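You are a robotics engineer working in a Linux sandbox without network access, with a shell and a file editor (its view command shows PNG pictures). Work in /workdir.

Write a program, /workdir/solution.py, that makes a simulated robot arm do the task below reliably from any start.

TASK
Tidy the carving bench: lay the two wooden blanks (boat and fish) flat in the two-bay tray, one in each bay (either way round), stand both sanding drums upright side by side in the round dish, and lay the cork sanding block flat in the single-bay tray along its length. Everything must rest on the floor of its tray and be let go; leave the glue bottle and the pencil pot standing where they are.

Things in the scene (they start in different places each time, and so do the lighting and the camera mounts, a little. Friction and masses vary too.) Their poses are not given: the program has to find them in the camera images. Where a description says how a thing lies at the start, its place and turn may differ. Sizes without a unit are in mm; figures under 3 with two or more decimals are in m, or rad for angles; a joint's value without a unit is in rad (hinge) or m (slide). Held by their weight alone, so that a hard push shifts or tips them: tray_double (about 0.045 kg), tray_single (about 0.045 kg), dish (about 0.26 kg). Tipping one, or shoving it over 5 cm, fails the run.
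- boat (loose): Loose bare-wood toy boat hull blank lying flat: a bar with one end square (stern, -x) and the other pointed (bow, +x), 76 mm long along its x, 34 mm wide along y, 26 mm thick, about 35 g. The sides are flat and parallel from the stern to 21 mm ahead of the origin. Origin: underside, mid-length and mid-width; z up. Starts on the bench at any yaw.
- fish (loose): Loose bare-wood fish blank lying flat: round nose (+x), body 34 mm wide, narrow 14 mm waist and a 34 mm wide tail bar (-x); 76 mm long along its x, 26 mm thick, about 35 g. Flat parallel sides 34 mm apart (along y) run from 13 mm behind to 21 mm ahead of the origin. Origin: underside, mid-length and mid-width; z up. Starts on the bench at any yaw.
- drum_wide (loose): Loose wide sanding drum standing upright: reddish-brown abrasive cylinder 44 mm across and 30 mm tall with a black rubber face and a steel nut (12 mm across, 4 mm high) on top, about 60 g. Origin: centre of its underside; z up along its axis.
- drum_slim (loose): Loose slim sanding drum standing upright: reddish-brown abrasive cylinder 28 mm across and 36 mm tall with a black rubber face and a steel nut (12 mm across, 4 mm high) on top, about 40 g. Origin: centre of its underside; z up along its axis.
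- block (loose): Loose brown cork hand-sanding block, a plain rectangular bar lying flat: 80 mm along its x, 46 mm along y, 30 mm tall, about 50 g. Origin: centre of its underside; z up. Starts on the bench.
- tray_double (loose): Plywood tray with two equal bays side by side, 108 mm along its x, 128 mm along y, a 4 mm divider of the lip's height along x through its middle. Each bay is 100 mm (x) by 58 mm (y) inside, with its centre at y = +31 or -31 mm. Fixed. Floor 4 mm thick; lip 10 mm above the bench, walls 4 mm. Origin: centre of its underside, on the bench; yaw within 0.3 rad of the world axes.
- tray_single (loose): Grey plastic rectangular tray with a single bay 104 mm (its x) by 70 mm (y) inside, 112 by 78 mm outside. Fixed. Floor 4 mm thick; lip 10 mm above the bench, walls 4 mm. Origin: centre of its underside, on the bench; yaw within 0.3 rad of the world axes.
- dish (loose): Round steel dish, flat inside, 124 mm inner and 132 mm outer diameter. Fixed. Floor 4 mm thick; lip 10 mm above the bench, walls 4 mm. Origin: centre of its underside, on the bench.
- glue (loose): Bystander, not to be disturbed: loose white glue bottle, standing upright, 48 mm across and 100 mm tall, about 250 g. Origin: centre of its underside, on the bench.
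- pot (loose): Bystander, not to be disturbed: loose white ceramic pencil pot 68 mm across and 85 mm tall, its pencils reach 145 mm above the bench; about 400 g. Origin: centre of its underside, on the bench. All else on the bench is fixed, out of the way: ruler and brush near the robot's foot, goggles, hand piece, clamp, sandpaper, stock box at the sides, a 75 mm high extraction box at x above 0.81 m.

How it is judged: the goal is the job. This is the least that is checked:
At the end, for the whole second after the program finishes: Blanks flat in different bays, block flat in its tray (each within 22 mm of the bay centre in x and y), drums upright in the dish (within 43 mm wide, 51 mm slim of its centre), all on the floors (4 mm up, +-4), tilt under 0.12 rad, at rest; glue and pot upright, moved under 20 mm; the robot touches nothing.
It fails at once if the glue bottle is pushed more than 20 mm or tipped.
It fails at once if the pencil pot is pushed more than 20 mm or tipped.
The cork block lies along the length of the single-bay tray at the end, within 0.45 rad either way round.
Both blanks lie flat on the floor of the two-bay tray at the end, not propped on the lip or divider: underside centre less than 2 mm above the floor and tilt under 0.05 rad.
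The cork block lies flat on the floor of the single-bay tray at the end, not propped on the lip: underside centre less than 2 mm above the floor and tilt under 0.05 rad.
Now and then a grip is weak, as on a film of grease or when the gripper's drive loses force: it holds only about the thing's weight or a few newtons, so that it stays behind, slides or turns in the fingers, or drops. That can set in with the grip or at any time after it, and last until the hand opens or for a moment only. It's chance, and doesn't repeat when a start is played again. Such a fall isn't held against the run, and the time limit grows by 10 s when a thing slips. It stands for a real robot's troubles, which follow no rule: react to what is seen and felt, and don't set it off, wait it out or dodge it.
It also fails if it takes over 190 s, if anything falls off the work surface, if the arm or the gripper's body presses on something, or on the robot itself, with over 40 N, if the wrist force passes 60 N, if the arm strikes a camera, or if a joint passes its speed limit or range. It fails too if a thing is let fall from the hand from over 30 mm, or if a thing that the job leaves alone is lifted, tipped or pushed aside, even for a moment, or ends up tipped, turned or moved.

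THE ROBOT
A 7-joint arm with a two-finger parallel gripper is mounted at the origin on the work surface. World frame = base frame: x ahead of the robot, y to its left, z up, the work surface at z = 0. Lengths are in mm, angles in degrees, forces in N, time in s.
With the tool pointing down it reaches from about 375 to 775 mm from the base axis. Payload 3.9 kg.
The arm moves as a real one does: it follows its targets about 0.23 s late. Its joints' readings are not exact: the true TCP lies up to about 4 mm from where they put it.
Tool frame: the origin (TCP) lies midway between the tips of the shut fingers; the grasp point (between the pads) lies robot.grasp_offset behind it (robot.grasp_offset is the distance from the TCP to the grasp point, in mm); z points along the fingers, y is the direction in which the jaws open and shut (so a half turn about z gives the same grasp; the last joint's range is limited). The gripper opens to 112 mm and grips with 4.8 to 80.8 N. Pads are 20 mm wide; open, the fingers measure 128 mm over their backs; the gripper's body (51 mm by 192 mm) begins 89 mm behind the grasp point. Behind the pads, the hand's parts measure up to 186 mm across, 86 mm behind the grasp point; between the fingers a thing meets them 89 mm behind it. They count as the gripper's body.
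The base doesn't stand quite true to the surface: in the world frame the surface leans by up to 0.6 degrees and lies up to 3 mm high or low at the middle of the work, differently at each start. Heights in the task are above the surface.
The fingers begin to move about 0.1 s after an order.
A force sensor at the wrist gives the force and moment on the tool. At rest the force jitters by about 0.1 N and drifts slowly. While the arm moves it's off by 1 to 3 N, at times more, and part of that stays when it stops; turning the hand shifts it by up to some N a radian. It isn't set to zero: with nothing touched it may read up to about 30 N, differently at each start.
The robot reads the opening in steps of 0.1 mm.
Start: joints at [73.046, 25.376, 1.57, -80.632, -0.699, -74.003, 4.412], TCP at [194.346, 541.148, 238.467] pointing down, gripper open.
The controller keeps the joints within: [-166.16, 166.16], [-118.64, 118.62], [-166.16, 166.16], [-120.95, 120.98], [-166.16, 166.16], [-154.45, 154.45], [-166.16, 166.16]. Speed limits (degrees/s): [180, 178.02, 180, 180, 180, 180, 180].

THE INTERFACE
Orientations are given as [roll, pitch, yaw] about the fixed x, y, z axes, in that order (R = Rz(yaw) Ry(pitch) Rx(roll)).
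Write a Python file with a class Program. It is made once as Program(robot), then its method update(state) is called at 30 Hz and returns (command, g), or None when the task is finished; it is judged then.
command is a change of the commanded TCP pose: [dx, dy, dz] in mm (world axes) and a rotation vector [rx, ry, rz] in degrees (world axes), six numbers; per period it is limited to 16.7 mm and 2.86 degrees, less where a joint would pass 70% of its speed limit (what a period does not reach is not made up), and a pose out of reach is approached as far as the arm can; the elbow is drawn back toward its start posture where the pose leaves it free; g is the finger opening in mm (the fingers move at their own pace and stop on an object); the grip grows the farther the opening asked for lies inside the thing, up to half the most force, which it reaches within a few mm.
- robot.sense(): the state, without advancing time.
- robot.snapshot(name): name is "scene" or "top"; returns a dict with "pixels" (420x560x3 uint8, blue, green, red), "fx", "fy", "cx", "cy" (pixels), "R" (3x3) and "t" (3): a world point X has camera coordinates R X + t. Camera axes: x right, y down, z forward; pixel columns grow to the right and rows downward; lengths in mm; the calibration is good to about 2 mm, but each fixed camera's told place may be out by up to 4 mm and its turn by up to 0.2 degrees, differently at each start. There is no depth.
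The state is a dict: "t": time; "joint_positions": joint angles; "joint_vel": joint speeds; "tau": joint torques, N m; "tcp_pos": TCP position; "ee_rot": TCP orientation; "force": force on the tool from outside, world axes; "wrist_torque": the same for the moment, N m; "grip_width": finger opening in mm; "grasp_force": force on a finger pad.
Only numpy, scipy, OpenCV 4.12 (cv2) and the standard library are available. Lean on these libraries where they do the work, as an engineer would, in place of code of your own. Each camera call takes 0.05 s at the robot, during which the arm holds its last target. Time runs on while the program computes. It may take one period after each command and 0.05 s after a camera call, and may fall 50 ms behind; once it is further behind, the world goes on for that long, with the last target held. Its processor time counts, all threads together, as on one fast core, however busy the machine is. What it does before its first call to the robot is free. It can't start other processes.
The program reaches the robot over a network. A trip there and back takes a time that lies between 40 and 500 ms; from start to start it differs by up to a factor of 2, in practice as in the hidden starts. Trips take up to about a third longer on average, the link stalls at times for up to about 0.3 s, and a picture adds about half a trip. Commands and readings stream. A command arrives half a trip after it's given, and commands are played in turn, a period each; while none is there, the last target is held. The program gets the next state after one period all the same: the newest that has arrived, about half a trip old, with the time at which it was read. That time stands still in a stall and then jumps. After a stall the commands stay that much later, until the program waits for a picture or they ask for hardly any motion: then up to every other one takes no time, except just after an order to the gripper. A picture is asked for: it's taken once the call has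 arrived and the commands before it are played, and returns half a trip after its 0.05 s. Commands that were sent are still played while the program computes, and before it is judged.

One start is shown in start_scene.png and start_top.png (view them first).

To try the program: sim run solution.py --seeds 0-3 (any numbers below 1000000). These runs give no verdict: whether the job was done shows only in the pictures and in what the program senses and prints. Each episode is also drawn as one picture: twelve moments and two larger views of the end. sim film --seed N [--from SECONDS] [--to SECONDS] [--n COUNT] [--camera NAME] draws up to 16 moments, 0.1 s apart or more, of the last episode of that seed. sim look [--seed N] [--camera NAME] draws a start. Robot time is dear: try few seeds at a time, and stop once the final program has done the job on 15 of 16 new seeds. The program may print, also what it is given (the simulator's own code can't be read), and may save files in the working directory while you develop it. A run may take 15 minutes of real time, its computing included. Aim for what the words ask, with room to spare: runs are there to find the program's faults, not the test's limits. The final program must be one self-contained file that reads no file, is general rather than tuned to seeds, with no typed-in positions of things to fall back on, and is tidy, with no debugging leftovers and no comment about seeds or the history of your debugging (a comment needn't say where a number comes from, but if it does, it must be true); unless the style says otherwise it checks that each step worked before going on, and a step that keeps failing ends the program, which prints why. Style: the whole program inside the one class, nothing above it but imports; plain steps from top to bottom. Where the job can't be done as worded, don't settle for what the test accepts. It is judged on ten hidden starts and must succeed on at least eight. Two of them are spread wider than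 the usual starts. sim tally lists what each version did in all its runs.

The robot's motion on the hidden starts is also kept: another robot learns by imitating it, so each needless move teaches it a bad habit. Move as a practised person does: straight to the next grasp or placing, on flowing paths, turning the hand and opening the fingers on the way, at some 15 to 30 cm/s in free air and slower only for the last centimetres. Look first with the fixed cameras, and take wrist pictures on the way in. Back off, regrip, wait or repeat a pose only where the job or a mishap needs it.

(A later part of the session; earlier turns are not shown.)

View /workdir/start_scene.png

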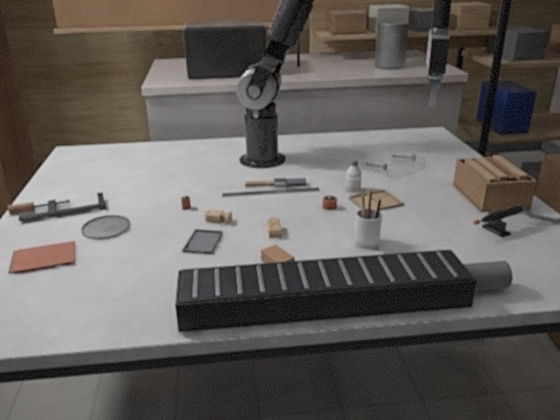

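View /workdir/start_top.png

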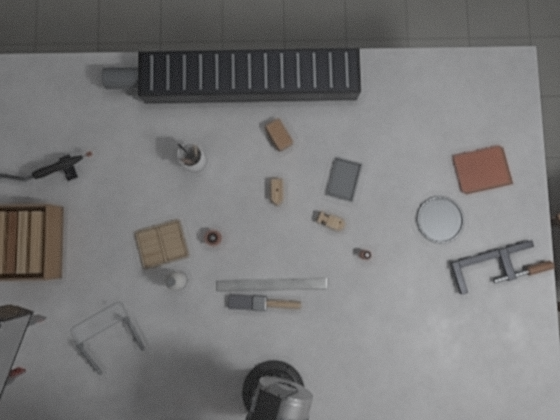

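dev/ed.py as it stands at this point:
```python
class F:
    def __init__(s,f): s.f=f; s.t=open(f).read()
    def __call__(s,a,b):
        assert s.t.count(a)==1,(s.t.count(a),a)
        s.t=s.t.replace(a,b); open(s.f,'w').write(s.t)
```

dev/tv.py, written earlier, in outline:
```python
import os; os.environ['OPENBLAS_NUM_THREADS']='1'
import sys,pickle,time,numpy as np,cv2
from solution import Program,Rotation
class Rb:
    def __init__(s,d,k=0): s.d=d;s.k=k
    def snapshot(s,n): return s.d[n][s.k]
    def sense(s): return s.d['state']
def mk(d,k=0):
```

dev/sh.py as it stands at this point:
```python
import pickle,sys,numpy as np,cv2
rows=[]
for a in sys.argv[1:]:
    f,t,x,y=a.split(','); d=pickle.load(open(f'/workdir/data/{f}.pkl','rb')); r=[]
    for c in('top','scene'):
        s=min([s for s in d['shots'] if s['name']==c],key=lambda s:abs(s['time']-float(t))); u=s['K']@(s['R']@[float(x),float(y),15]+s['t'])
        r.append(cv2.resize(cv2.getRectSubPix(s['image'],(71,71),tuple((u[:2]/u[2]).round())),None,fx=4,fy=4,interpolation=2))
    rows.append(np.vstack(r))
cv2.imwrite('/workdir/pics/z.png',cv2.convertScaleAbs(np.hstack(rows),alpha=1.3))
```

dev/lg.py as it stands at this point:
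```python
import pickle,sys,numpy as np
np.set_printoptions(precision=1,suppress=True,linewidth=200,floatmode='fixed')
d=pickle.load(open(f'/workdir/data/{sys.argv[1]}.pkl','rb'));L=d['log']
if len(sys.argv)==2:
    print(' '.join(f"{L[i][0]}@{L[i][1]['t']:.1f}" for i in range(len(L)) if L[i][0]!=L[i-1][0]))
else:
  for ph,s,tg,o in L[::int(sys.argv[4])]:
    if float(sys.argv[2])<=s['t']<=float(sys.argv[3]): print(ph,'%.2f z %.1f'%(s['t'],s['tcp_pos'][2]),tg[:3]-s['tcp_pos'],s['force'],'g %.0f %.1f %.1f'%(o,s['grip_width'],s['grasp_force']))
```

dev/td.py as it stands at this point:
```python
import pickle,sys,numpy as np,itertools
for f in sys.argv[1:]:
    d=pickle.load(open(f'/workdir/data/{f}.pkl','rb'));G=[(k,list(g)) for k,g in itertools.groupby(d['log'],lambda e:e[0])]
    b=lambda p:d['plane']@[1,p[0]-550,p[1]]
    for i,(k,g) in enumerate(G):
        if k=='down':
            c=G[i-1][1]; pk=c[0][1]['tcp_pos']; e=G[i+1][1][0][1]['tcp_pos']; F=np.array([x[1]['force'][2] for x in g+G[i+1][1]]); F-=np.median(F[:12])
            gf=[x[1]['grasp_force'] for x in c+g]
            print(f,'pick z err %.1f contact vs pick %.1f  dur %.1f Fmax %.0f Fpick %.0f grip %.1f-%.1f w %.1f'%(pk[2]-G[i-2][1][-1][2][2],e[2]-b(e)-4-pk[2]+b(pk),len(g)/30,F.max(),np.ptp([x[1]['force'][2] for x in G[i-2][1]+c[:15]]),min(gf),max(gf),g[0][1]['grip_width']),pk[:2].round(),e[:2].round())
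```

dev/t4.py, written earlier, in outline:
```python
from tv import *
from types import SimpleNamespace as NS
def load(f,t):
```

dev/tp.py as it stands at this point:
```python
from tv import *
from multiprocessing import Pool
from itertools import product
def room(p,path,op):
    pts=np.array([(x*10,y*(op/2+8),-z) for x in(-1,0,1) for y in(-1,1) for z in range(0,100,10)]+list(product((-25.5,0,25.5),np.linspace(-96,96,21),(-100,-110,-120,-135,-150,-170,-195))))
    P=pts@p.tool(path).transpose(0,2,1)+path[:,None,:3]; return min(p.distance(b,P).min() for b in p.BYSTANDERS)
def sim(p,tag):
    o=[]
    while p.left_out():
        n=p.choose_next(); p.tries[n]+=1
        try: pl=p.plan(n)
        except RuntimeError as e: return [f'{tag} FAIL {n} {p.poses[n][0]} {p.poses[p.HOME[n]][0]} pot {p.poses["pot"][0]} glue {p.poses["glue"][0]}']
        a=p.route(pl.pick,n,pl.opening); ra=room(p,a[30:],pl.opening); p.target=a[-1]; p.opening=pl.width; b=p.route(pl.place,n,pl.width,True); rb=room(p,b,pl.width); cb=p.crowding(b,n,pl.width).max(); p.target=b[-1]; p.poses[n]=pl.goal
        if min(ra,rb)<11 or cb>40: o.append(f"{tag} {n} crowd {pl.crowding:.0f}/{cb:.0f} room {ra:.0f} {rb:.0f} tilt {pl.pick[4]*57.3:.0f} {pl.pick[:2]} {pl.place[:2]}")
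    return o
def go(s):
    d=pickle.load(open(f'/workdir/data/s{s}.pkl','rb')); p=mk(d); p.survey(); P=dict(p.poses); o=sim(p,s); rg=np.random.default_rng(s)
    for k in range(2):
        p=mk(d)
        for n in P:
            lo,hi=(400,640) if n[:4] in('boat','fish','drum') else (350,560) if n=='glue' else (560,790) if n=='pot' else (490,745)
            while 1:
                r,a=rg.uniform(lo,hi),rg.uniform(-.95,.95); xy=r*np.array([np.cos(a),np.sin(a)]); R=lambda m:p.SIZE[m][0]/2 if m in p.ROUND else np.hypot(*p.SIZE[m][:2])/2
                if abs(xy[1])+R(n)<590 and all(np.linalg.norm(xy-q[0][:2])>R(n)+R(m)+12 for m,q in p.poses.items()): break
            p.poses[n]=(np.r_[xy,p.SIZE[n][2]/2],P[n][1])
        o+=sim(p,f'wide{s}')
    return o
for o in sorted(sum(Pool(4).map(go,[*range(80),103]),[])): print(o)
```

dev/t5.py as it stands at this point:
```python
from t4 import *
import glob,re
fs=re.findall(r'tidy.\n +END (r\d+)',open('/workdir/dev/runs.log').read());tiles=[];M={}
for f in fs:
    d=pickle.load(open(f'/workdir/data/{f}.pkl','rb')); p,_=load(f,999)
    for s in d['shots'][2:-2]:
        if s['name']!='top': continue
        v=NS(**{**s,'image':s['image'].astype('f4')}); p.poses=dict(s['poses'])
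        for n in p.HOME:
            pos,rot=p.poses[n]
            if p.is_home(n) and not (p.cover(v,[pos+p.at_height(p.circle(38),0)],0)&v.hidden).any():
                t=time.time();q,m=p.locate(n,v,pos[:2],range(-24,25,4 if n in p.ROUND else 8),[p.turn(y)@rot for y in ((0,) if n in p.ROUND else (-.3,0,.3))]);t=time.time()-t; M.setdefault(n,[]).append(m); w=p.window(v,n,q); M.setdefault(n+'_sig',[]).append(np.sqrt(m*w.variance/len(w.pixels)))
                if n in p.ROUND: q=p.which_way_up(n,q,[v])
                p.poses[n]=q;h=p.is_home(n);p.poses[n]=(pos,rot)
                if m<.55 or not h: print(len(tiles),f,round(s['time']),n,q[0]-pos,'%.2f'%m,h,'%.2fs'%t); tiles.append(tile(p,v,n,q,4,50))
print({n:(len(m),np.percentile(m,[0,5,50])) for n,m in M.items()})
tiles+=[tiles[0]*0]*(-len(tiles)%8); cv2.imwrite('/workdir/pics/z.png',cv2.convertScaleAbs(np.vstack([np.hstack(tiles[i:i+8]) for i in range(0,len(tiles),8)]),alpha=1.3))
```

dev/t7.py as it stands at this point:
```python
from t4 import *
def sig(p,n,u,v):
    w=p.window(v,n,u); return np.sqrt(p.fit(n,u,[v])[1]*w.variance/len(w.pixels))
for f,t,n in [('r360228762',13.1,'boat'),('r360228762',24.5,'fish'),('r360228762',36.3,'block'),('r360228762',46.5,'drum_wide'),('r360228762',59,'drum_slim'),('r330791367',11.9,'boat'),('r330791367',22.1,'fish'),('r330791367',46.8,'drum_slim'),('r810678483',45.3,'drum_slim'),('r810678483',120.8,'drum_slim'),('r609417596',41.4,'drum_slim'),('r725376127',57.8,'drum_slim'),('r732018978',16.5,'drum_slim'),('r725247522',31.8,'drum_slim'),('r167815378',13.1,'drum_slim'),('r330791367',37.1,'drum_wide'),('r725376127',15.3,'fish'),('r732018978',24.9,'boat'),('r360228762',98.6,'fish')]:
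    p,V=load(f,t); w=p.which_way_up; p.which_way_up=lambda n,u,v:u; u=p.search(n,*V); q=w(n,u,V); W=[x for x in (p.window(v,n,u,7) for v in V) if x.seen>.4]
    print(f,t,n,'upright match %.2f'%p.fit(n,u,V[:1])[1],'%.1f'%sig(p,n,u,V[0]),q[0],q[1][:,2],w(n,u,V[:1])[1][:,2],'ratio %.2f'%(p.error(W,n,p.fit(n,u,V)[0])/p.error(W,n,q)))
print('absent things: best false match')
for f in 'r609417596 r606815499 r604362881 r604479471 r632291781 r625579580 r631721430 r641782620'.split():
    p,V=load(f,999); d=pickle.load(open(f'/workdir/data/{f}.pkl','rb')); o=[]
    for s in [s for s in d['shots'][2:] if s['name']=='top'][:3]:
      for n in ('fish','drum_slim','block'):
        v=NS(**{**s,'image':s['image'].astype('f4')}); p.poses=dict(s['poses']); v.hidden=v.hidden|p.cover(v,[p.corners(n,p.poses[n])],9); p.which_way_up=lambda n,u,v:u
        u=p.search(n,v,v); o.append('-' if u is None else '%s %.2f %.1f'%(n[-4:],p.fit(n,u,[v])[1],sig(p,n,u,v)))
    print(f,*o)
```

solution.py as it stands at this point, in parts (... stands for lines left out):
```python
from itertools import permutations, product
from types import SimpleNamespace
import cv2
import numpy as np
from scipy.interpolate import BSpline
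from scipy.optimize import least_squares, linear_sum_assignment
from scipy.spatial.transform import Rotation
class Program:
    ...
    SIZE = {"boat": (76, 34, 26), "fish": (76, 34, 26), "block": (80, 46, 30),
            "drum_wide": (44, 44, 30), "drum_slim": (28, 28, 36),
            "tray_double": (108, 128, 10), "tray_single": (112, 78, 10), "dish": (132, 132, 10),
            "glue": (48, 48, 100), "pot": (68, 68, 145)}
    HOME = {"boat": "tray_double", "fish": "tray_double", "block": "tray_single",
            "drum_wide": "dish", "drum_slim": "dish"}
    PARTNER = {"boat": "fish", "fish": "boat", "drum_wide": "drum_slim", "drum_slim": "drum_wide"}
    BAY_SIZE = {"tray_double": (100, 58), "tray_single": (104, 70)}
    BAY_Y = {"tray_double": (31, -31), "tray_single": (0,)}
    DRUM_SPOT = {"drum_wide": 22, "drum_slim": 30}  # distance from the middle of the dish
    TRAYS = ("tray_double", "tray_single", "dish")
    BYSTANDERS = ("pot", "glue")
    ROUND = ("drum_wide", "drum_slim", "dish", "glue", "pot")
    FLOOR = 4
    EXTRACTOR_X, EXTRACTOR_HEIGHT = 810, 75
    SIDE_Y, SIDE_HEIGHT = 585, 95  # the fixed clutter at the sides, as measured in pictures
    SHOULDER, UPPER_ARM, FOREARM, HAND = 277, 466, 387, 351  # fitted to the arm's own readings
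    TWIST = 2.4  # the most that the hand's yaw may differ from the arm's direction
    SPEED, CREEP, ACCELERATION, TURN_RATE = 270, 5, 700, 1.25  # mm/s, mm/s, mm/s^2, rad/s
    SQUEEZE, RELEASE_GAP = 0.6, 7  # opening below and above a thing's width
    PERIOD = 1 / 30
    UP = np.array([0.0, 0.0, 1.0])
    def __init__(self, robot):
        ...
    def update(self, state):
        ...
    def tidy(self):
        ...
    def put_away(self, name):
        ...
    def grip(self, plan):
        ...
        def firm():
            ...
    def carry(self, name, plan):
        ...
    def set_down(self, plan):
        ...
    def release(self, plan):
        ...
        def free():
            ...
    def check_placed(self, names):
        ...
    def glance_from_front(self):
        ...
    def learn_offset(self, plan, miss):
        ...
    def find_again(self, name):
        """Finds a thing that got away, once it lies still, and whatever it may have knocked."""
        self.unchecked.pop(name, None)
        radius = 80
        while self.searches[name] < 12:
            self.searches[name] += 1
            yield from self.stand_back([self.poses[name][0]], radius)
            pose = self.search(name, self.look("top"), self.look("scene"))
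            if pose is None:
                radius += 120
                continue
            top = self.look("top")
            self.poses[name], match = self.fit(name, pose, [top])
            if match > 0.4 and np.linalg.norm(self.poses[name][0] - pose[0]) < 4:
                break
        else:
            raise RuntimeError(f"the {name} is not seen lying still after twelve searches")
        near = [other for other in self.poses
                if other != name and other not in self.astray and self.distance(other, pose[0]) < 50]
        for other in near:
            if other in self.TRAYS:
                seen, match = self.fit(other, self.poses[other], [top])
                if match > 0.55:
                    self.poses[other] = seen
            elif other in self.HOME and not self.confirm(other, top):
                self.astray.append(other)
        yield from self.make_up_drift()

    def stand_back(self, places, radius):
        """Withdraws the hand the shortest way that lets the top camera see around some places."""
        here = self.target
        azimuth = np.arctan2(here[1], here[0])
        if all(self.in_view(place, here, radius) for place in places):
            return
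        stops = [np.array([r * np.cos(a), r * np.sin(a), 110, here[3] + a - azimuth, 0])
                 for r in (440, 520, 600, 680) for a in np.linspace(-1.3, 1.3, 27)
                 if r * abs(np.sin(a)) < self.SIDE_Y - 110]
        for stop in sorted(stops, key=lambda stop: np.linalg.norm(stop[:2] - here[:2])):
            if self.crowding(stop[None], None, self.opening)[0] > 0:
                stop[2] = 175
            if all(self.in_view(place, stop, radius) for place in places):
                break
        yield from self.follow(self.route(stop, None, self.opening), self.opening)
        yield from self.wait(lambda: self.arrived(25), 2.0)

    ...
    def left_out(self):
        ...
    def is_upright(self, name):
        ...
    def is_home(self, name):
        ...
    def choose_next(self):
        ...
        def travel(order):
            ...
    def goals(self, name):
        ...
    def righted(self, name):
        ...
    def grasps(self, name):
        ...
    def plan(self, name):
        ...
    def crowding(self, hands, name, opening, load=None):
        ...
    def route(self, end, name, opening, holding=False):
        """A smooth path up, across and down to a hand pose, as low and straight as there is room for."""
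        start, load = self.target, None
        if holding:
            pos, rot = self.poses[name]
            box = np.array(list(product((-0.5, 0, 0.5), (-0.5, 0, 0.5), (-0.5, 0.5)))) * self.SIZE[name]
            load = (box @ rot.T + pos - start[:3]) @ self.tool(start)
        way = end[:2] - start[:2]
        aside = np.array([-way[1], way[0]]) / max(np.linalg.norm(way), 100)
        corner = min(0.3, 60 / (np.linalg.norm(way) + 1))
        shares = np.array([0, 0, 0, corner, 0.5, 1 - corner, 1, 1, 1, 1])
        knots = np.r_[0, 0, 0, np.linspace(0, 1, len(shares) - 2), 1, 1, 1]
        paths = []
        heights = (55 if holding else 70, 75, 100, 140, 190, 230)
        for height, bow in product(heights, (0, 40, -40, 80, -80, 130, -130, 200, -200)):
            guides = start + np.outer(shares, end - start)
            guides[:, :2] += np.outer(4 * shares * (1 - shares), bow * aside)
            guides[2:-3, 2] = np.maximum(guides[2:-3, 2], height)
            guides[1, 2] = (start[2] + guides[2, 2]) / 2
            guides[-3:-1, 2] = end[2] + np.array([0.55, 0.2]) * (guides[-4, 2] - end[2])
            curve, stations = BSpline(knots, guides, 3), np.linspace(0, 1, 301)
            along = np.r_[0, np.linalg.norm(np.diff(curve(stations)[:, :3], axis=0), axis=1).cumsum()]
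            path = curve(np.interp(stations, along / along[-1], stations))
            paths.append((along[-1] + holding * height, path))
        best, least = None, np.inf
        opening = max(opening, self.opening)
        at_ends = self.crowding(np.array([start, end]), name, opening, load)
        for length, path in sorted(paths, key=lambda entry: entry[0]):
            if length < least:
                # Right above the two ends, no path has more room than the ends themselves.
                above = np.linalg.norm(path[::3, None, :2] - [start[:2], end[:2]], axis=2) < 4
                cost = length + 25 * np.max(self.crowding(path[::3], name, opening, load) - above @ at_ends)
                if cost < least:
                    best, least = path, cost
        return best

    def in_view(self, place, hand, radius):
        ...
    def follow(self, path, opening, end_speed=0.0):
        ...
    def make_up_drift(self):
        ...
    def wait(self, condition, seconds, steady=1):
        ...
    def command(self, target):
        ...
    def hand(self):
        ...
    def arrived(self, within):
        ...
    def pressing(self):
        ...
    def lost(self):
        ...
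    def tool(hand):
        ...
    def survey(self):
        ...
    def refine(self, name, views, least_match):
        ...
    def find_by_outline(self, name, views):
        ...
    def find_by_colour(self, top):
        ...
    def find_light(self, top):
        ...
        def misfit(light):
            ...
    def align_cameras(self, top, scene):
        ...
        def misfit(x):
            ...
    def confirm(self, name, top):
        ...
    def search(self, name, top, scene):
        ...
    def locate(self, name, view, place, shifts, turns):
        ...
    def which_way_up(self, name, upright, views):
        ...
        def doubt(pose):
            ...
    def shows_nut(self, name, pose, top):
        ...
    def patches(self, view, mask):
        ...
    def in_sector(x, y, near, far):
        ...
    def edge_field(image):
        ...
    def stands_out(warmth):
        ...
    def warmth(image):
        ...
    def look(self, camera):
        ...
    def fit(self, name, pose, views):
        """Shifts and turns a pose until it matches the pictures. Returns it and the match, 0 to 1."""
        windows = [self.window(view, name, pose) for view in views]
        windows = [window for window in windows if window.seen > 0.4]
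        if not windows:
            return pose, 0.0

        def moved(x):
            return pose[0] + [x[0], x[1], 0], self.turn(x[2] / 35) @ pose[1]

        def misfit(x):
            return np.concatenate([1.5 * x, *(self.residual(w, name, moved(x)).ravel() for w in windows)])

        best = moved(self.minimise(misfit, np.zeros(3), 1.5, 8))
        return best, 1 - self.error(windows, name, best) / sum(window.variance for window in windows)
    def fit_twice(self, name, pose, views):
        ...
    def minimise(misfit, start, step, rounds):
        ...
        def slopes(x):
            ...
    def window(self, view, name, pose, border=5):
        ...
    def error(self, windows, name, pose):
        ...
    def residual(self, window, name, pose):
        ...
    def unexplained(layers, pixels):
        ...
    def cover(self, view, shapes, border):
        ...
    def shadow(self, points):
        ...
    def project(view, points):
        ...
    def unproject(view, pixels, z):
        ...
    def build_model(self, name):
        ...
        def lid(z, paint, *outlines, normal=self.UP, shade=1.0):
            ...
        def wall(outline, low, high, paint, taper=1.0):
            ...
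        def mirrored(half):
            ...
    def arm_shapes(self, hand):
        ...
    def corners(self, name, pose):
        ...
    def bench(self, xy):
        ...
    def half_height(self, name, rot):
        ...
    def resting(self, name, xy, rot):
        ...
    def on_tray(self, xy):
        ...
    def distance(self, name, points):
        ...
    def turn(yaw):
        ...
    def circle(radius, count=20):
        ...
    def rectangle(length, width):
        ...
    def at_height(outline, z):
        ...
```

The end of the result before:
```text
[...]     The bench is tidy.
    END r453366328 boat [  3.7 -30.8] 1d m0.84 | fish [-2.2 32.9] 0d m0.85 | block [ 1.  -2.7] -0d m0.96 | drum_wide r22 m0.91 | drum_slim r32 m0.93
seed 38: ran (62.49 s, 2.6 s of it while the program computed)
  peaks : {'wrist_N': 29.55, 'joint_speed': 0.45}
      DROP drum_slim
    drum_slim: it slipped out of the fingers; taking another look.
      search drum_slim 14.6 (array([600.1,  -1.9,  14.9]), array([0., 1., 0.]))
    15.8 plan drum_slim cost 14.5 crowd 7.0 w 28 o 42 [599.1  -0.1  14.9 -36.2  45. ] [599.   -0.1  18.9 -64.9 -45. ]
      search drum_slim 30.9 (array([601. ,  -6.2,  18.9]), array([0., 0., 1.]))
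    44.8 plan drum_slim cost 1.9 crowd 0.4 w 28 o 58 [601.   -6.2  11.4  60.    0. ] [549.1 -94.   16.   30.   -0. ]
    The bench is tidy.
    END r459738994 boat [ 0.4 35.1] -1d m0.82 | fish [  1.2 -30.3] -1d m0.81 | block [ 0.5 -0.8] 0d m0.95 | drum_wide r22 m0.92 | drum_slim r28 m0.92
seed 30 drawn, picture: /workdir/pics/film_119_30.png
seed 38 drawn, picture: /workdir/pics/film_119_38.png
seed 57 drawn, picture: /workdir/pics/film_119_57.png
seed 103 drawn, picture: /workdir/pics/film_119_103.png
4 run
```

```bash
cd /workdir; python3 - <<'E'
import sys; sys.path.insert(0,'dev')
from ed import F
r=F('solution.py')
def between(a,b,new):
    i=r.t.index(a); j=r.t.index(b,i); r(r.t[i:j],new)
between("        opening = max(opening, self.opening)","                if cost < least",'''        at_ends = np.r_[self.crowding(start[None], name, self.opening, load),
                        self.crowding(end[None], name, opening, load)]
        for length, path in sorted(paths, key=lambda entry: entry[0]):
            if length < least:
                hands = path[::3]
                leaving = max(1, np.argmax(np.linalg.norm(hands[:, :3] - start[:3], axis=1) > 25))
                crowding = np.r_[self.crowding(hands[:leaving], name, self.opening, load),
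                                 self.crowding(hands[leaving:], name, opening, load)]
                # Right above the two ends, no path has more room than the ends themselves.
                above = np.linalg.norm(hands[:, None, :2] - [start[:2], end[:2]], axis=2) < 4
                cost = length + 15 * np.linalg.norm(np.maximum(crowding - above @ at_ends, 0))
''')
r=F('dev/tp.py'); r("min(ra,rb)<11","min(ra,rb)<13"); r("p.target=b[-1];","p.target=b[-1]; p.opening+=7;")
E
python3 dev/tp.py 2>&1 | grep -v WARN; sed -n '420,720p' solution.py; python3 -m pyflakes solution.py
```

View /workdir/pics/film_119_38.png

```text
27 boat crowd 23/24 room 12 12 tilt -15 [ 434.81 -231.04] [630.48 271.77]
                # Right above the two ends, no path has more room than the ends themselves.
                above = np.linalg.norm(hands[:, None, :2] - [start[:2], end[:2]], axis=2) < 4
                cost = length + 15 * np.linalg.norm(np.maximum(crowding - above @ at_ends, 0))
                if cost < least:
                    best, least = path, cost
        return best

    def in_view(self, place, hand, radius):
        """Whether the arm, with its hand at a pose, leaves a circle open to the top camera."""
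        top = self.views["top"]
        circle = self.cover(top, [place + self.at_height(self.circle(radius), 0)], 0)
        return not (circle & self.cover(top, self.arm_shapes(hand), 0)).any()

    # ---------------------------------------------------------------- moving

    def follow(self, path, opening, end_speed=0.0):
        """Runs along a path, slower in bends and at the end; sets the opening once under way."""
        moves = np.diff(path, axis=0)
        # Turning, and above all tilting, counts as distance, so that no joint meets its speed limit.
        twists = moves[:, 3] - np.diff(np.arctan2(path[:, 1], path[:, 0]))
        turns = np.maximum(np.abs(moves[:, 3]), 0.8 * np.abs(twists)) + 2.2 * np.abs(moves[:, 4])
        lengths = np.maximum(np.linalg.norm(moves[:, :3], axis=1), turns * self.SPEED / self.TURN_RATE)
        lengths = lengths * (1 + 0.6 * np.abs(path[1:, 4])) + 1e-6
        along = np.r_[0, np.cumsum(lengths)]
        bend = np.linalg.norm(np.diff(moves[:, :3] / lengths[:, None], axis=0), axis=1) / lengths[1:]
        limits = np.r_[0, np.sqrt(2 * self.ACCELERATION / (bend + 1e-9)), end_speed]
        limits = np.minimum(limits, np.minimum(self.SPEED, 35 + 4 * (along[-1] - along)))
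        speeds = np.sqrt(np.min(limits ** 2 + 2 * self.ACCELERATION * np.abs(along - along[:, None]), axis=1))
        times = np.r_[0, np.cumsum(2 * lengths / (speeds[1:] + speeds[:-1]))]
        for time in np.arange(self.PERIOD, times[-1] + self.PERIOD, self.PERIOD):
            if np.interp(time, times, along) > min(45, along[-1] / 3):
                self.opening = opening
            yield self.command(np.array([np.interp(time, times, column) for column in path.T]))

    def make_up_drift(self):
        """With the arm at rest in free air, makes up any motion that its limits have cut short."""
        yield from self.wait(lambda: np.abs(self.state["joint_vel"]).max() < 2, 1.0, steady=3)
        actual = Rotation.from_euler("xyz", self.state["ee_rot"], degrees=True)
        turn = (Rotation.from_matrix(self.tool(self.target)) * actual.inv()).as_rotvec(degrees=True)
        drift = np.r_[(self.target - self.hand())[:3], turn]
        if not self.arrived(4) or np.linalg.norm(turn) > 1.5:
            for _ in range(15):
                yield (drift / 15).tolist(), float(self.opening)

    def wait(self, condition, seconds, steady=1):
        """Holds still until a condition has held for some periods. Returns whether it did in time."""
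        count = 0
        for _ in range(round(seconds / self.PERIOD)):
            count = count + 1 if condition() else 0
            if count == steady:
                return True
            yield self.command(self.target)
        return False

    def command(self, target):
        """The command that takes the arm's target to a new hand pose."""
        turn = Rotation.from_matrix(self.tool(target) @ self.tool(self.target).T)
        step = np.r_[target[:3] - self.target[:3], turn.as_rotvec(degrees=True)]
        self.target = target.copy()
        return step.tolist(), float(self.opening)

    def hand(self):
        """The hand's pose as last read: x, y, z, yaw, and tilt about the line of the jaws."""
        pos, (_, tilt, yaw) = self.state["tcp_pos"] - self.offset, np.radians(self.state["ee_rot"])
        azimuth = np.arctan2(pos[1], pos[0])
        return np.r_[pos, azimuth + (yaw - azimuth + np.pi) % (2 * np.pi) - np.pi, tilt]

    def arrived(self, within):
        return np.linalg.norm(self.hand()[:3] - self.target[:3]) < within

    def pressing(self):
        return self.state["force"][2] - self.free_force > 15

    def lost(self):
        return self.state["grasp_force"] < 0.1 and self.state["grip_width"] < self.opening + 0.6

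    @staticmethod
    def tool(hand):
        """The tool's rotation matrix for one hand pose or for many."""
        return Rotation.from_euler("ZY", hand[..., 3:]).as_matrix() * [1, -1, -1]

    # ---------------------------------------------------------------- finding things

    def survey(self):
        """Finds all ten things, and keeps pictures of the bench without the five to be moved."""
        top, scene = self.look("top"), self.look("scene")
        self.find_by_colour(top)
        self.find_light(top)
        self.find_by_colour(top)  # with shadows drawn, a blank's two ends can be told apart
        for name in ("dish", "tray_single"):
            self.find_by_outline(name, [top])
        for name in self.poses:
            self.refine(name, [top], 0.4)
        self.align_cameras(top, scene)
        for name in self.BYSTANDERS:
            self.find_by_outline(name, [top, scene])
            self.refine(name, [top, scene], 0.2)
        for view in (top, scene):
            shapes = [self.corners(name, self.poses[name]) for name in self.HOME]
            covered = self.cover(view, [np.vstack([s, self.shadow(s)]) for s in shapes], 2)
            empty = cv2.inpaint(view.image.astype(np.uint8), covered, 3, cv2.INPAINT_NS)
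            self.empty[view.name] = empty.astype(np.float32)

    def refine(self, name, views, least_match):
        self.poses[name], match = self.fit(name, self.poses[name], views)
        if match < least_match:
            raise RuntimeError(f"the {name} cannot be made out in the pictures")

    def find_by_outline(self, name, views):
        """Slides a grey thing's edges over the bench to where the pictures' edges agree best."""
        circle = self.circle(1, 24)
        if name == "tray_single":
            corners = self.rectangle(110, 76)
            rim = np.vstack([np.linspace(a, b, 8, endpoint=False)
                             for a, b in zip(corners, np.roll(corners, -1, 0))])
            rings, sides, yaws = [(rim, 8)], [], np.linspace(-0.4, 0.4, 9)
        elif name == "dish":
            rings, sides, yaws = [(65 * circle, 8)], [], [0]
        elif name == "pot":
            rings, sides, yaws = [(30 * circle, 85)], [(34, z) for z in range(10, 85, 12)], [0]
        else:
            rings, yaws = [(11 * circle, 98), (24 * circle[::2], 55)], [0]
            sides = [(24, z) for z in range(5, 60, 8)] + [(11, z) for z in (88, 91, 94, 97)]
        step, grid = 3, np.mgrid[120:790:3, -640:640:3]
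        free = self.in_sector(*grid, 200, 880)
        for other, (pos, _) in self.poses.items():
            apart = (min(self.SIZE[other][:2]) + min(self.SIZE[name][:2])) / 2
            free &= np.hypot(grid[0] - pos[0], grid[1] - pos[1]) > apart
        known = [self.corners(other, pose) for other, pose in self.poses.items()]
        fields = [self.edge_field(view.image) * (self.cover(view, known, 1) == 0)[..., None] for view in views]
        peaks = []
        for yaw in yaws:
            votes = np.zeros(free.shape, np.float32)
            for view, field in zip(views, fields):
                if view.name == "top":
                    loops = [self.at_height(ring, z) @ self.turn(yaw).T for ring, z in rings]
                    edges = [edge for loop in loops
                             for edge in zip(loop, np.roll(loop, 1, 0) - np.roll(loop, -1, 0))]
                else:
                    edges = [(np.array([0, s * r, z]), self.UP) for r, z in sides for s in (1, -1)]
                for point, along in edges:
                    angle = 2 * np.arctan2(view.R[1] @ along, view.R[0] @ along)
                    first = view.R @ (point + [*grid[:, 0, 0], 0]) + view.t
                    warp = view.K @ np.c_[step * view.R[:, 1], step * view.R[:, 0], first]
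                    seen = cv2.warpPerspective(field, warp, free.shape[::-1],
                                               flags=cv2.INTER_LINEAR | cv2.WARP_INVERSE_MAP)
                    votes -= np.cos(angle) * seen[..., 0] + np.sin(angle) * seen[..., 1]
            peak = free & (votes == cv2.dilate(votes, np.ones((15, 15))))
            peaks += [(vote, xy, yaw) for vote, xy in zip(votes[peak], grid[:, peak].T)]
        scores = []
        for vote, xy, yaw in sorted(peaks, key=lambda peak: -peak[0])[:5]:
            pose = self.resting(name, xy, self.turn(yaw))
            scores.append((vote * self.fit(name, pose, views[:1])[1], pose))
        self.poses[name] = max(scores, key=lambda score: score[0])[1]

    def find_by_colour(self, top):
        """Shares out the warm-coloured patches among the wooden, cork and abrasive things."""
        names = ["tray_double", *self.HOME]
        self.poses = {name: pose for name, pose in self.poses.items() if name not in names}
        warm = self.stands_out(self.warmth(top.image))
        warm &= self.cover(top, [self.at_height(self.rectangle(1800, 2 * self.SIDE_Y - 20), 0)], 0) > 0
        patches = [p for p in self.patches(top, warm) if self.in_sector(*p.xy, 335, 795)]
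        matches, poses = np.zeros((len(names), len(patches))), {}
        for (i, name), (j, patch) in product(enumerate(names), enumerate(patches)):
            excess = np.sort(patch.size) - np.sort(self.SIZE[name][:2])
            if excess.min() < -14 or excess.max() > 28:
                continue
            if name == "tray_double":
                yaws = [(patch.yaw + np.pi / 4) % (np.pi / 2) - np.pi / 4]
            else:
                yaws = [patch.yaw, patch.yaw + np.pi] if name in ("boat", "fish") else [patch.yaw]
            for yaw in yaws:
                pose, match = self.fit(name, self.resting(name, patch.xy, self.turn(yaw)), [top])
                drawn = self.cover(top, [self.corners(name, pose)], 0)
                match *= np.sqrt((drawn & patch.mask).sum() / (drawn | patch.mask).sum())
                if match > matches[i, j]:
                    matches[i, j], poses[i, j] = match, pose
        for i, j in zip(*linear_sum_assignment(matches, maximize=True)):
            if matches[i, j] > 0:
                self.poses[names[i]] = poses[i, j]
        missing = [name for name in names if name not in self.poses]
        if missing:
            raise RuntimeError(f"not found in the pictures: {', '.join(missing)}")

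    def find_light(self, top):
        """Finds how far and which way the shadows fall, per mm of height."""
        windows = {name: self.window(top, name, self.poses[name], 11) for name in self.HOME}

        def misfit(light):
            self.light = np.asarray(light)
            return np.concatenate([self.residual(window, name, self.poses[name]).ravel()
                                   for name, window in windows.items()])

        start = min(self.circle(0.6, 10), key=lambda light: np.sum(misfit(light) ** 2))
        self.light = self.minimise(misfit, start, 0.05, 6)

    def align_cameras(self, top, scene):
        """Adjusts both mounts and the bench plane, within their tolerances, until the views agree."""
        views = top, scene
        drawn = self.cover(scene, [self.corners(name, self.poses[name]) for name in self.HOME], 0)
        overlap = cv2.matchTemplate(self.warmth(scene.image), np.float32(drawn[8:-8, 8:-8]), cv2.TM_CCORR)
        pixel_shift = np.array(cv2.minMaxLoc(overlap)[3]) - 8
        sightings = [(name, top, self.project(top, pos)) for name, (pos, _) in self.poses.items()]
        for name in (*self.HOME, *self.TRAYS):
            pos, rot = self.poses[name]
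            xy = self.unproject(scene, self.project(scene, pos) + pixel_shift, pos[2])[0]
            pose, match = self.fit(name, (np.r_[xy, pos[2]], rot), [scene])
            if match > 0.7 and self.window(scene, name, pose).seen > 0.7:
                sightings.append((name, scene, self.project(scene, pose[0])))
        told, found = [(view.R, view.t) for view in views], dict(self.poses)

        def misfit(x):
            self.plane = x[12:15] * [1.7, 0.005, 0.005]
            for view, mount, error in zip(views, told, x[:12].reshape(2, 6)):
                turn = Rotation.from_rotvec(0.0015 * error[:3]).as_matrix()
                view.R, view.t = turn @ mount[0], turn @ mount[1] + 2.0 * error[3:]
            for (name, (pos, rot)), shift in zip(found.items(), x[15:].reshape(-1, 2)):
                xy = pos[:2] + shift
                self.poses[name] = np.array([*xy, self.bench(xy) + self.SIZE[name][2] / 2]), rot
            errors = [(self.project(view, self.poses[name][0]) - pixel) / 0.3
                      for name, view, pixel in sightings]
            return np.concatenate([x[:15], *errors])

        misfit(least_squares(misfit, np.zeros(15 + 2 * len(found)), loss="soft_l1", f_scale=2,
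                             ftol=1e-3).x)
        self.mounts = {view.name: (view.R, view.t) for view in views}

    def confirm(self, name, top):
        """Updates the pose of a thing that should be about where it was. Returns whether it is there."""
        pos, rot = self.poses[name]
        step, yaws = (4, [0]) if name in self.ROUND else (8, [-0.3, 0, 0.3])
        turns = [self.turn(yaw) @ rot for yaw in yaws]
        self.poses[name], match = self.locate(name, top, pos[:2], range(-24, 25, step), turns)
        if name in self.ROUND and self.is_upright(name) and not self.shows_nut(name, self.poses[name], top):
            return False
        return match > 0.5

    def search(self, name, top, scene):
        """Finds a thing where the bench has changed. Returns its pose, or None."""
        shapes = [self.corners(other, self.poses[other]) for other in self.HOME if other != name]
        warmth = self.warmth(top.image)
        warmer = self.stands_out(warmth - self.warmth(self.empty["top"]))
        warmer &= (top.hidden | self.cover(top, shapes, 2)) == 0
        places = [patch.xy for patch in self.patches(top, warmer) if abs(patch.xy[1]) < self.SIDE_Y]
        places = sorted(places, key=lambda xy: np.linalg.norm(xy - self.poses[name][0][:2]))[:3]
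        # On plywood a thing hardly shows by its colour, so that tray is searched all over.
        middle, axes = self.poses["tray_double"]
        places += [(middle + axes @ [x, y, 0])[:2] for x in (0, -36, 36) for y in (-18, 18, -54, 54)]
        step, yaws = (4, [0]) if name in self.ROUND else (12, np.arange(12) * np.pi / 6)
        turns = [self.turn(yaw) for yaw in yaws]
        most, faint = (0.5, 4) if name in ("boat", "fish") else (0.62, 11)
        best = None
        for place in places:
            pose, match = self.locate(name, top, place, range(-12, 13, step), turns)
            window = self.window(top, name, pose)
            warm = cv2.mean(warmth, self.cover(top, [self.corners(name, pose)], 0))[0] > 0.015
            if match > most and warm and window.seen > 0.75 and window.variance > faint * window.used.sum():
                best, most = pose, match
            if most > 0.75:
                break
        return best and self.which_way_up(name, best, [top, scene])

    def locate(self, name, view, place, shifts, turns):
        """Fits a thing from the best of a grid of poses around a place. Returns pose and match."""
        starts = [self.resting(name, place + shift, turn)
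                  for shift in product(shifts, repeat=2) for turn in turns]
        window = self.window(view, name, starts[len(starts) // 2], 13)
        if window.seen < 0.3:
            return starts[len(starts) // 2], 0.0
        return self.fit_twice(name, min(starts, key=lambda pose: self.error([window], name, pose)), [view])

    def which_way_up(self, name, upright, views):
        """Tries a thing in each way it can lie. The less likely ways must match clearly better."""
        def doubt(pose):
            face = pose[1][:, 2]
            if face[2] < -0.9:
                return 1.015 if name in self.rolled else 1.08
            return 1 if face[2] > 0.9 else 1.15 - 0.04 * face @ self.poses[name][1][:, 2]

        if name in self.ROUND:
            if self.shows_nut(name, upright, views[0]):
                return upright
            ways = [(0, 0), *product([90], range(0, 360, 45))]
        else:
            ways = [(0, 0), (90, 0)] if name == "block" else list(product((0, 90, 180, 270), (0, 180)))
        turns = upright[1] @ Rotation.from_euler("xz", ways, degrees=True).as_matrix()
        poses = [self.fit_twice(name, self.resting(name, upright[0][:2], turn), views)[0] for turn in turns]
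        windows = [self.window(view, name, upright, 7) for view in views]
        windows = [window for window in windows if window.seen > 0.4]
        return min(poses, key=lambda pose: doubt(pose) * self.error(windows, name, pose))

    def shows_nut(self, name, pose, top):
        """Whether a drum has a colourless middle from above, as it has when it stands upright."""
        warmth = self.warmth(top.image)
        nut = self.cover(top, [pose[0] + self.at_height(self.circle(4), self.SIZE[name][2] / 2 + 4)], 0)
        drum = self.cover(top, [self.corners(name, pose)], 0)
        return warmth[nut > 0].min() < 0.62 * warmth[drum > 0].max()

    def patches(self, view, mask):
        """The place, size and direction of each patch of a mask, taken to be at a low thing's top."""
        mask = cv2.morphologyEx(mask.astype(np.uint8), cv2.MORPH_CLOSE, np.ones((3, 3)))
```

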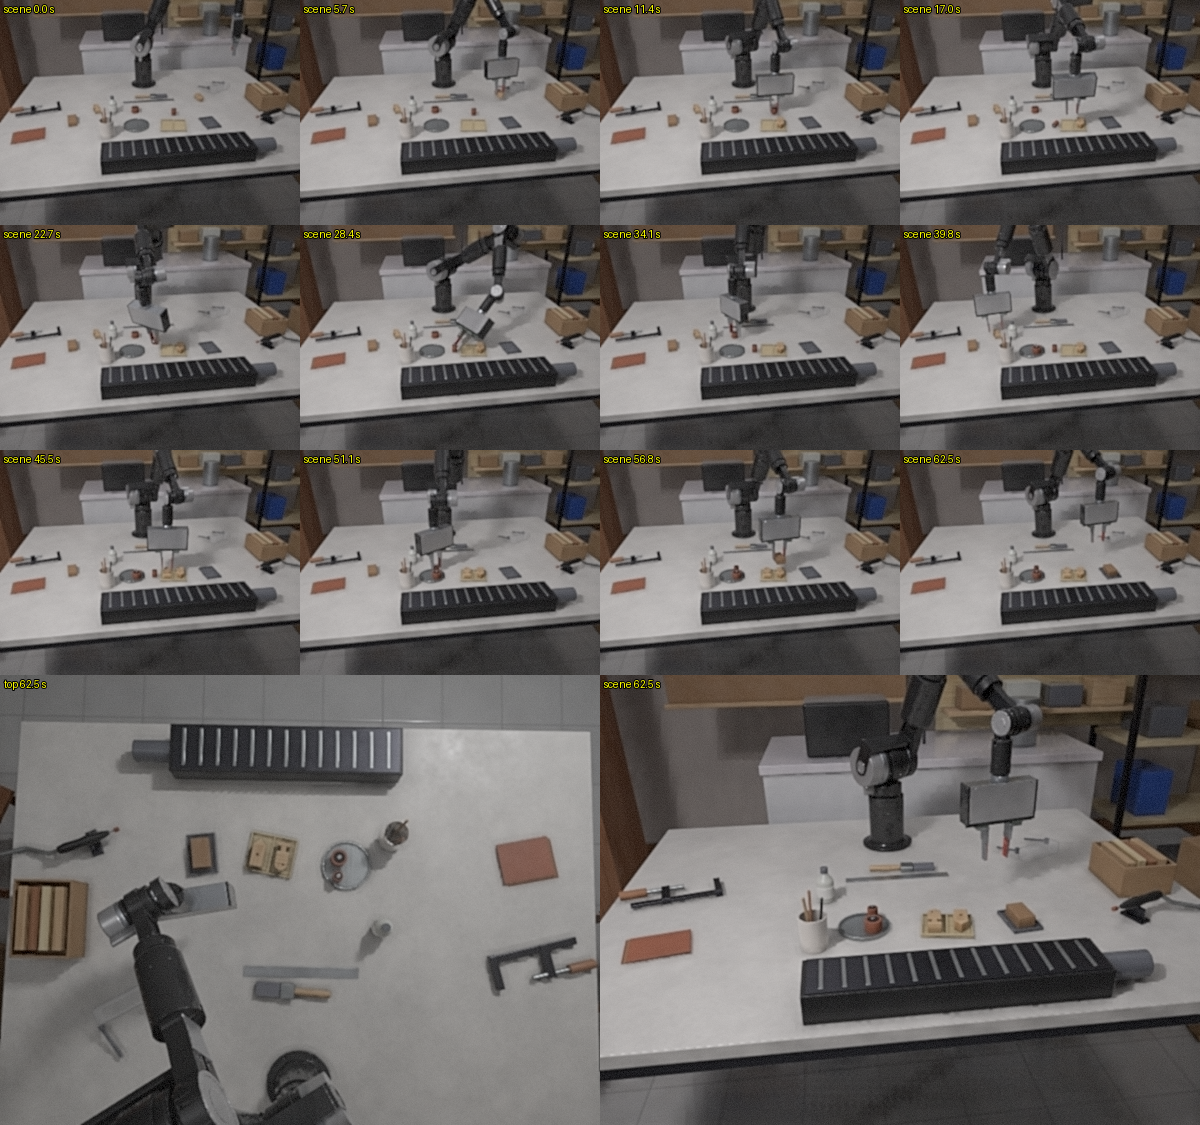

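```bash
cd /workdir; cat > dev/t10.py <<'E'
from tv import *
from multiprocessing import Pool
from scipy.ndimage import map_coordinates as mc
def go(s):
    p=mk(pickle.load(open(f'/workdir/data/s{s}.pkl','rb'))); p.survey(); v=p.views['top']; o=[]
    g=sum(np.hypot(*np.gradient(cv2.GaussianBlur(c,(0,0),.7)))**.5 for c in (v.image.mean(2),300*p.warmth(v.image)))
    for n in p.TRAYS:
        c=p.rectangle(*p.SIZE[n][:2]); rim=p.circle(66,60) if n=='dish' else np.vstack([np.linspace(a,b,15) for a,b in zip(c,np.roll(c,1,0))])
        P=p.at_height(rim,2)@p.poses[n][1].T+p.poses[n][0]; S=np.mgrid[-30:31,-30:31,0:1].reshape(3,-1).T; u=p.project(v,P+S[:,None])
        d=S[mc(g,[u[...,1],u[...,0]],order=1).sum(1).argmax()]; o.append((np.linalg.norm(d),s,n,d[:2],tile(p,v,n,p.poses[n],3,76)))
    return o
R=sorted(sum(Pool(4).map(go,[*range(80),103]),[]),key=lambda r:-r[0])[:14]; print([(r[1],r[2],r[3].tolist()) for r in R])
cv2.imwrite('/workdir/pics/z.png',np.vstack([np.hstack([r[4] for r in R[k:k+7]]) for k in(0,7)]))
E
python3 dev/t10.py 2>&1 | grep -v WARN
```

View /workdir/pics/z.png

```text
[(44, 'dish', [-2, -8]), (28, 'dish', [-7, 4]), (65, 'dish', [-1, 8]), (15, 'dish', [-1, 7]), (39, 'dish', [-1, 7]), (53, 'dish', [-1, 7]), (14, 'dish', [-6, 3]), (69, 'dish', [-6, 3]), (47, 'dish', [-5, 4]), (42, 'tray_double', [0, 6]), (51, 'tray_double', [3, -5]), (63, 'tray_double', [-5, -3]), (31, 'tray_double', [5, 2]), (9, 'tray_double', [-1, -5])]
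```

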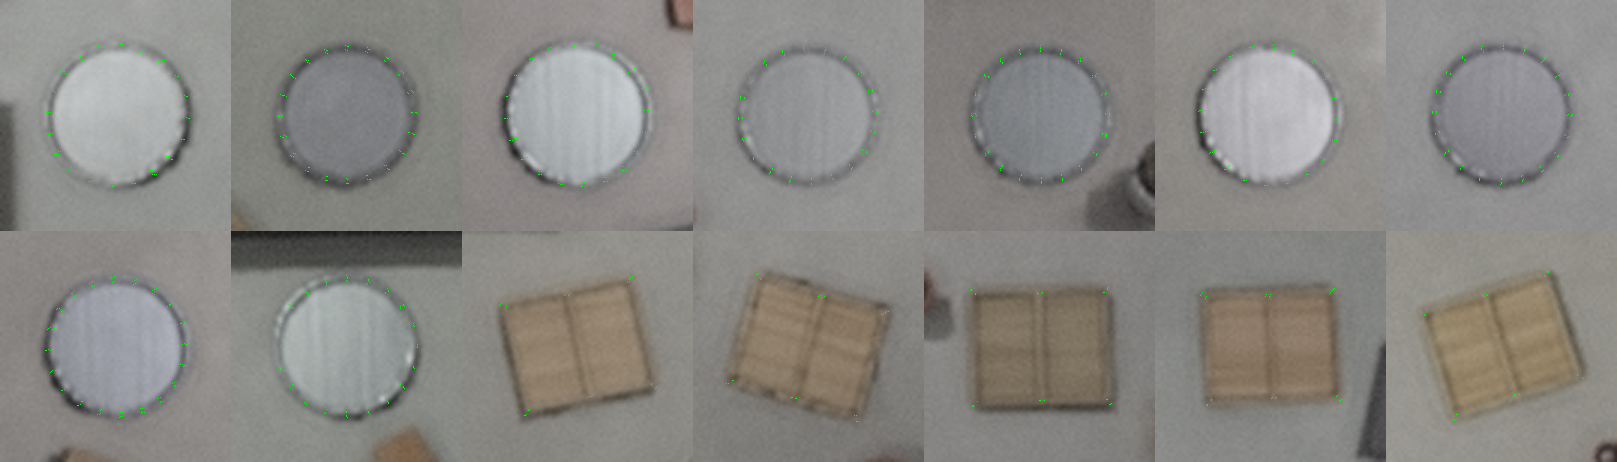

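```bash
cd /workdir; python3 dev/sh.py r459738994,0,590,-70 r459738994,14.6,590,-70 r459738994,30.9,590,-70 r459738994,41,590,-70 r459738994,48,590,-70 r459738994,99,590,-70; python3 dev/lg.py r459738994; python3 dev/td.py r459738994; python3 - <<'E'
import pickle
d=pickle.load(open('data/r459738994.pkl','rb'))
for s in d['shots'][2:]: print(s['time'],s['name'],s['poses']['dish'][0].round())
E
```

View /workdir/pics/z.png

```text
go@0.0 grip@4.2 carry@5.1 down@7.2 rel@8.0 go@8.4 grip@9.9 carry@10.9 rel@12.8 back@13.1 go@15.8 grip@19.2 carry@20.5 down@25.5 rel@27.7 back@28.2 go@31.9 grip@33.5 carry@34.4 down@36.0 rel@37.2 go@37.5 grip@39.7 carry@40.6 down@43.4 rel@44.4 go@44.8 grip@46.9 carry@47.8 down@49.2 rel@50.3 go@50.6 grip@52.8 carry@54.0 down@57.6 rel@58.7 back@59.0
r459738994 pick z err 0.8 contact vs pick 0.9  dur 0.8 Fmax 31 Fpick 5 grip 19.7-20.2 w 33.8 [316. 307.] [614. 120.]
r459738994 pick z err 0.2 contact vs pick -2.0  dur 2.2 Fmax 6 Fpick 14 grip 6.1-6.7 w 27.6 [599.  -2.] [599.  -3.]
r459738994 pick z err 0.8 contact vs pick 0.4  dur 1.2 Fmax 15 Fpick 4 grip 10.3-11.9 w 43.6 [422. -92.] [603. -98.]
r459738994 pick z err 0.1 contact vs pick 0.8  dur 1.0 Fmax 10 Fpick 3 grip 16.4-21.6 w 33.9 [ 375. -303.] [602.  55.]
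r459738994 pick z err 0.3 contact vs pick -0.3  dur 1.1 Fmax 13 Fpick 3 grip 10.4-12.6 w 27.7 [600.  -9.] [549. -96.]
r459738994 pick z err 0.4 contact vs pick 0.3  dur 1.1 Fmax 9 Fpick 16 grip 13.7-15.0 w 45.8 [ 499. -422.] [607. 275.]
10.3083 scene [579. -95.   7.]
14.55 top [579. -95.   7.]
14.55 scene [579. -95.   7.]
14.55 top [579. -95.   7.]
30.925 top [579. -95.   7.]
30.925 scene [579. -95.   7.]
30.925 top [579. -95.   7.]
33.8167 top [579. -95.   7.]
40.0417 top [579. -95.   7.]
47.1833 scene [579. -95.   7.]
53.225 top [579. -95.   7.]
60.35 top [579. -95.   7.]
60.35 top [579. -95.   7.]
60.35 scene [579. -95.   7.]
```

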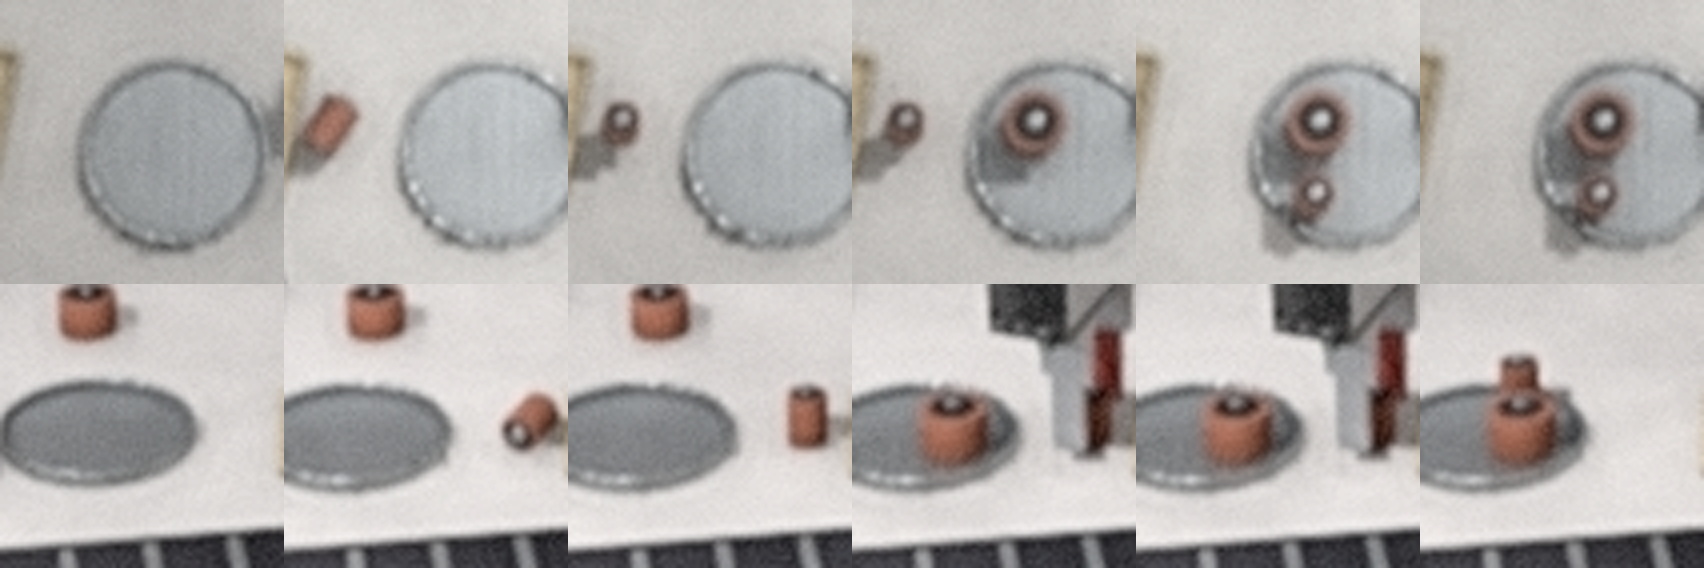

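```bash
cd /workdir; python3 - <<'E'
import sys; sys.path.insert(0,'dev')
from ed import F
r=F('solution.py')
def between(a,b,new):
    i=r.t.index(a); j=r.t.index(b,i); r(r.t[i:j],new)
between("        near = [other for other in self.poses\n","    def stand_back",'''        yield from self.check_neighbours(name)
        yield from self.make_up_drift()

    def check_neighbours(self, name):
        """Looks again at the trays and things that a stray thing may have knocked."""
        place = self.poses[name][0]
        trays = [tray for tray in self.TRAYS if self.distance(tray, place) < 50]
        things = [other for other in self.HOME if other != name and other not in self.astray
                  and (self.distance(other, place) < 50 or self.HOME[other] in trays and self.is_home(other))]
        if not trays + things:
            return
        yield from self.stand_back([self.poses[other][0] for other in trays + things], 45)
        top = self.look("top")
        for tray in trays:
            before = self.poses[tray]
            seen = self.confirm(tray, top)
            old, new = self.corners(tray, before), self.corners(tray, self.poses[tray])
            if seen and np.abs(new - old).max() > 4:
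                self.move_in_pictures(old, new)
            else:
                self.poses[tray] = before
        self.astray += [other for other in things if not self.confirm(other, top)]

''')
r('''"""Finds a thing that got away, once it lies still, and whatever it may have knocked."""''','''"""Clears the view of a thing that got away, and finds it once it lies still."""''')
r("if name in self.ROUND and self.is_upright(name) and not self.shows_nut(name, self.poses[name], top):\n            return False\n",
  "if name in self.DRUM_SPOT and self.is_upright(name):\n            return match > 0.5 and self.shows_nut(name, self.poses[name], top)\n")
r('''    def search(self''','''    def move_in_pictures(self, old, new):
        """Moves a shifted tray, given by its points before and after, in the empty bench's pictures."""
        for view in self.views.values():
            warp = cv2.estimateAffinePartial2D(self.project(view, old), self.project(view, new))[0]
            empty, area = self.empty[view.name], self.cover(view, [old, new], 3) > 0
            empty[area] = cv2.warpAffine(empty, warp, area.shape[::-1])[area]

    def search(self''')
r('''        def moved(x):
            return pose[0] + [x[0], x[1], 0], self.turn(x[2] / 35) @ pose[1]
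''','''        turnable = name not in self.ROUND or pose[1][2, 2] < 0.9

        def moved(x):
            return pose[0] + [x[0], x[1], 0], self.turn(turnable * x[2] / 35) @ pose[1]
''')
r('''        fields = [self.edge_field(view.image) * (self.cover(view, known, 1) == 0)[..., None] for view in views]''','''        fields = [self.edge_field(view.image) * (self.cover(view, known, 1) == 0)[..., None]
                  for view in views]''')
r=F('dev/wrap.txt')
r("            print('END'","              out.append('moved '+str(np.array([np.linalg.norm(s.fit_twice(n,s.poses[n],v if n in s.BYSTANDERS else v[:1])[0][0]-s.poses[n][0]) for n in s.TRAYS+s.BYSTANDERS])))\n            print('END'")
E
cat > dev/t11.py <<'E'
from t4 import *
import re
from multiprocessing import Pool
def go(f):
    p,V=load(f,999);o=[]
    for n in p.TRAYS:
        b=p.poses[n]; t=time.time(); ok=p.confirm(n,V[0]); a,c=p.corners(n,b),p.corners(n,p.poses[n]); p.move_in_pictures(a,c); o.append('%s %.1f %.1fs'%(ok,np.abs(a-c).max(),time.time()-t))
    return f,*o
for r in Pool(4).map(go,re.findall(r'tidy.\n +END (r\d+)',open('/workdir/dev/runs.log').read())+['r360228762']): print(*r)
E
python3 dev/t11.py
```

```text
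r775089090 True 1.4 0.1s True 1.4 0.1s True 0.3 0.2s
r776262539 True 1.6 0.1s True 1.4 0.1s True 2.0 0.2s
r160327422 True 1.0 0.1s True 1.7 0.1s True 0.1 0.2s
r159337351 True 1.6 0.2s False 0.0 0.1s True 0.4 0.2s
r167815378 False 0.0 0.1s True 1.2 0.1s True 0.6 0.2s
r156936243 True 1.8 0.1s True 0.6 0.1s True 1.0 0.2s
r273723170 True 2.8 0.1s True 0.6 0.1s False 0.0 0.0s
r270212658 False 9.5 0.1s True 1.4 0.1s True 1.5 0.2s
r609417596 True 1.8 0.2s False 0.4 0.1s True 0.0 0.2s
r606815499 True 0.8 0.1s True 2.3 0.1s True 0.9 0.2s
r604362881 True 0.8 0.1s False 1.4 0.1s True 1.2 0.2s
r604479471 True 1.6 0.1s True 0.0 0.1s True 2.0 0.1s
r632291781 True 0.1 0.1s False 0.0 0.1s True 1.6 0.2s
r625579580 True 0.0 0.2s True 0.3 0.1s False 2.9 0.2s
r631721430 False 5.8 0.1s True 0.2 0.1s True 1.1 0.2s
r641782620 True 1.9 0.1s True 1.6 0.1s False 1.8 0.2s
r725376127 True 1.4 0.1s True 1.2 0.1s True 0.4 0.2s
r732018978 True 0.5 0.1s False 0.0 0.1s True 3.0 0.2s
r725247522 True 4.1 0.2s False 0.0 0.1s True 1.3 0.2s
r810678483 True 1.0 0.1s True 0.6 0.1s True 0.2 0.2s
r347622125 True 0.3 0.1s True 0.7 0.1s True 0.0 0.2s
r341924747 True 2.7 0.1s False 0.0 0.1s True 1.2 0.2s
r342639179 True 1.7 0.1s True 0.9 0.1s False 0.1 0.2s
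r345124257 True 0.8 0.1s True 0.5 0.1s True 0.4 0.2s
r367968391 True 1.1 0.1s True 1.9 0.1s True 1.1 0.2s
r367185317 True 1.7 0.1s True 1.8 0.1s True 0.6 0.2s
r372706954 True 0.4 0.1s True 0.8 0.1s True 0.0 0.2s
r450058537 True 0.6 0.2s True 0.9 0.1s True 1.7 0.2s
r449363308 True 0.4 0.1s False 0.0 0.0s True 0.6 0.2s
r453366328 True 3.5 0.1s True 0.4 0.1s True 1.0 0.2s
r459738994 True 2.0 0.1s True 1.8 0.1s True 22.8 0.2s
r360228762 True 5.0 0.2s True 2.2 0.1s True 1.5 0.2s
```

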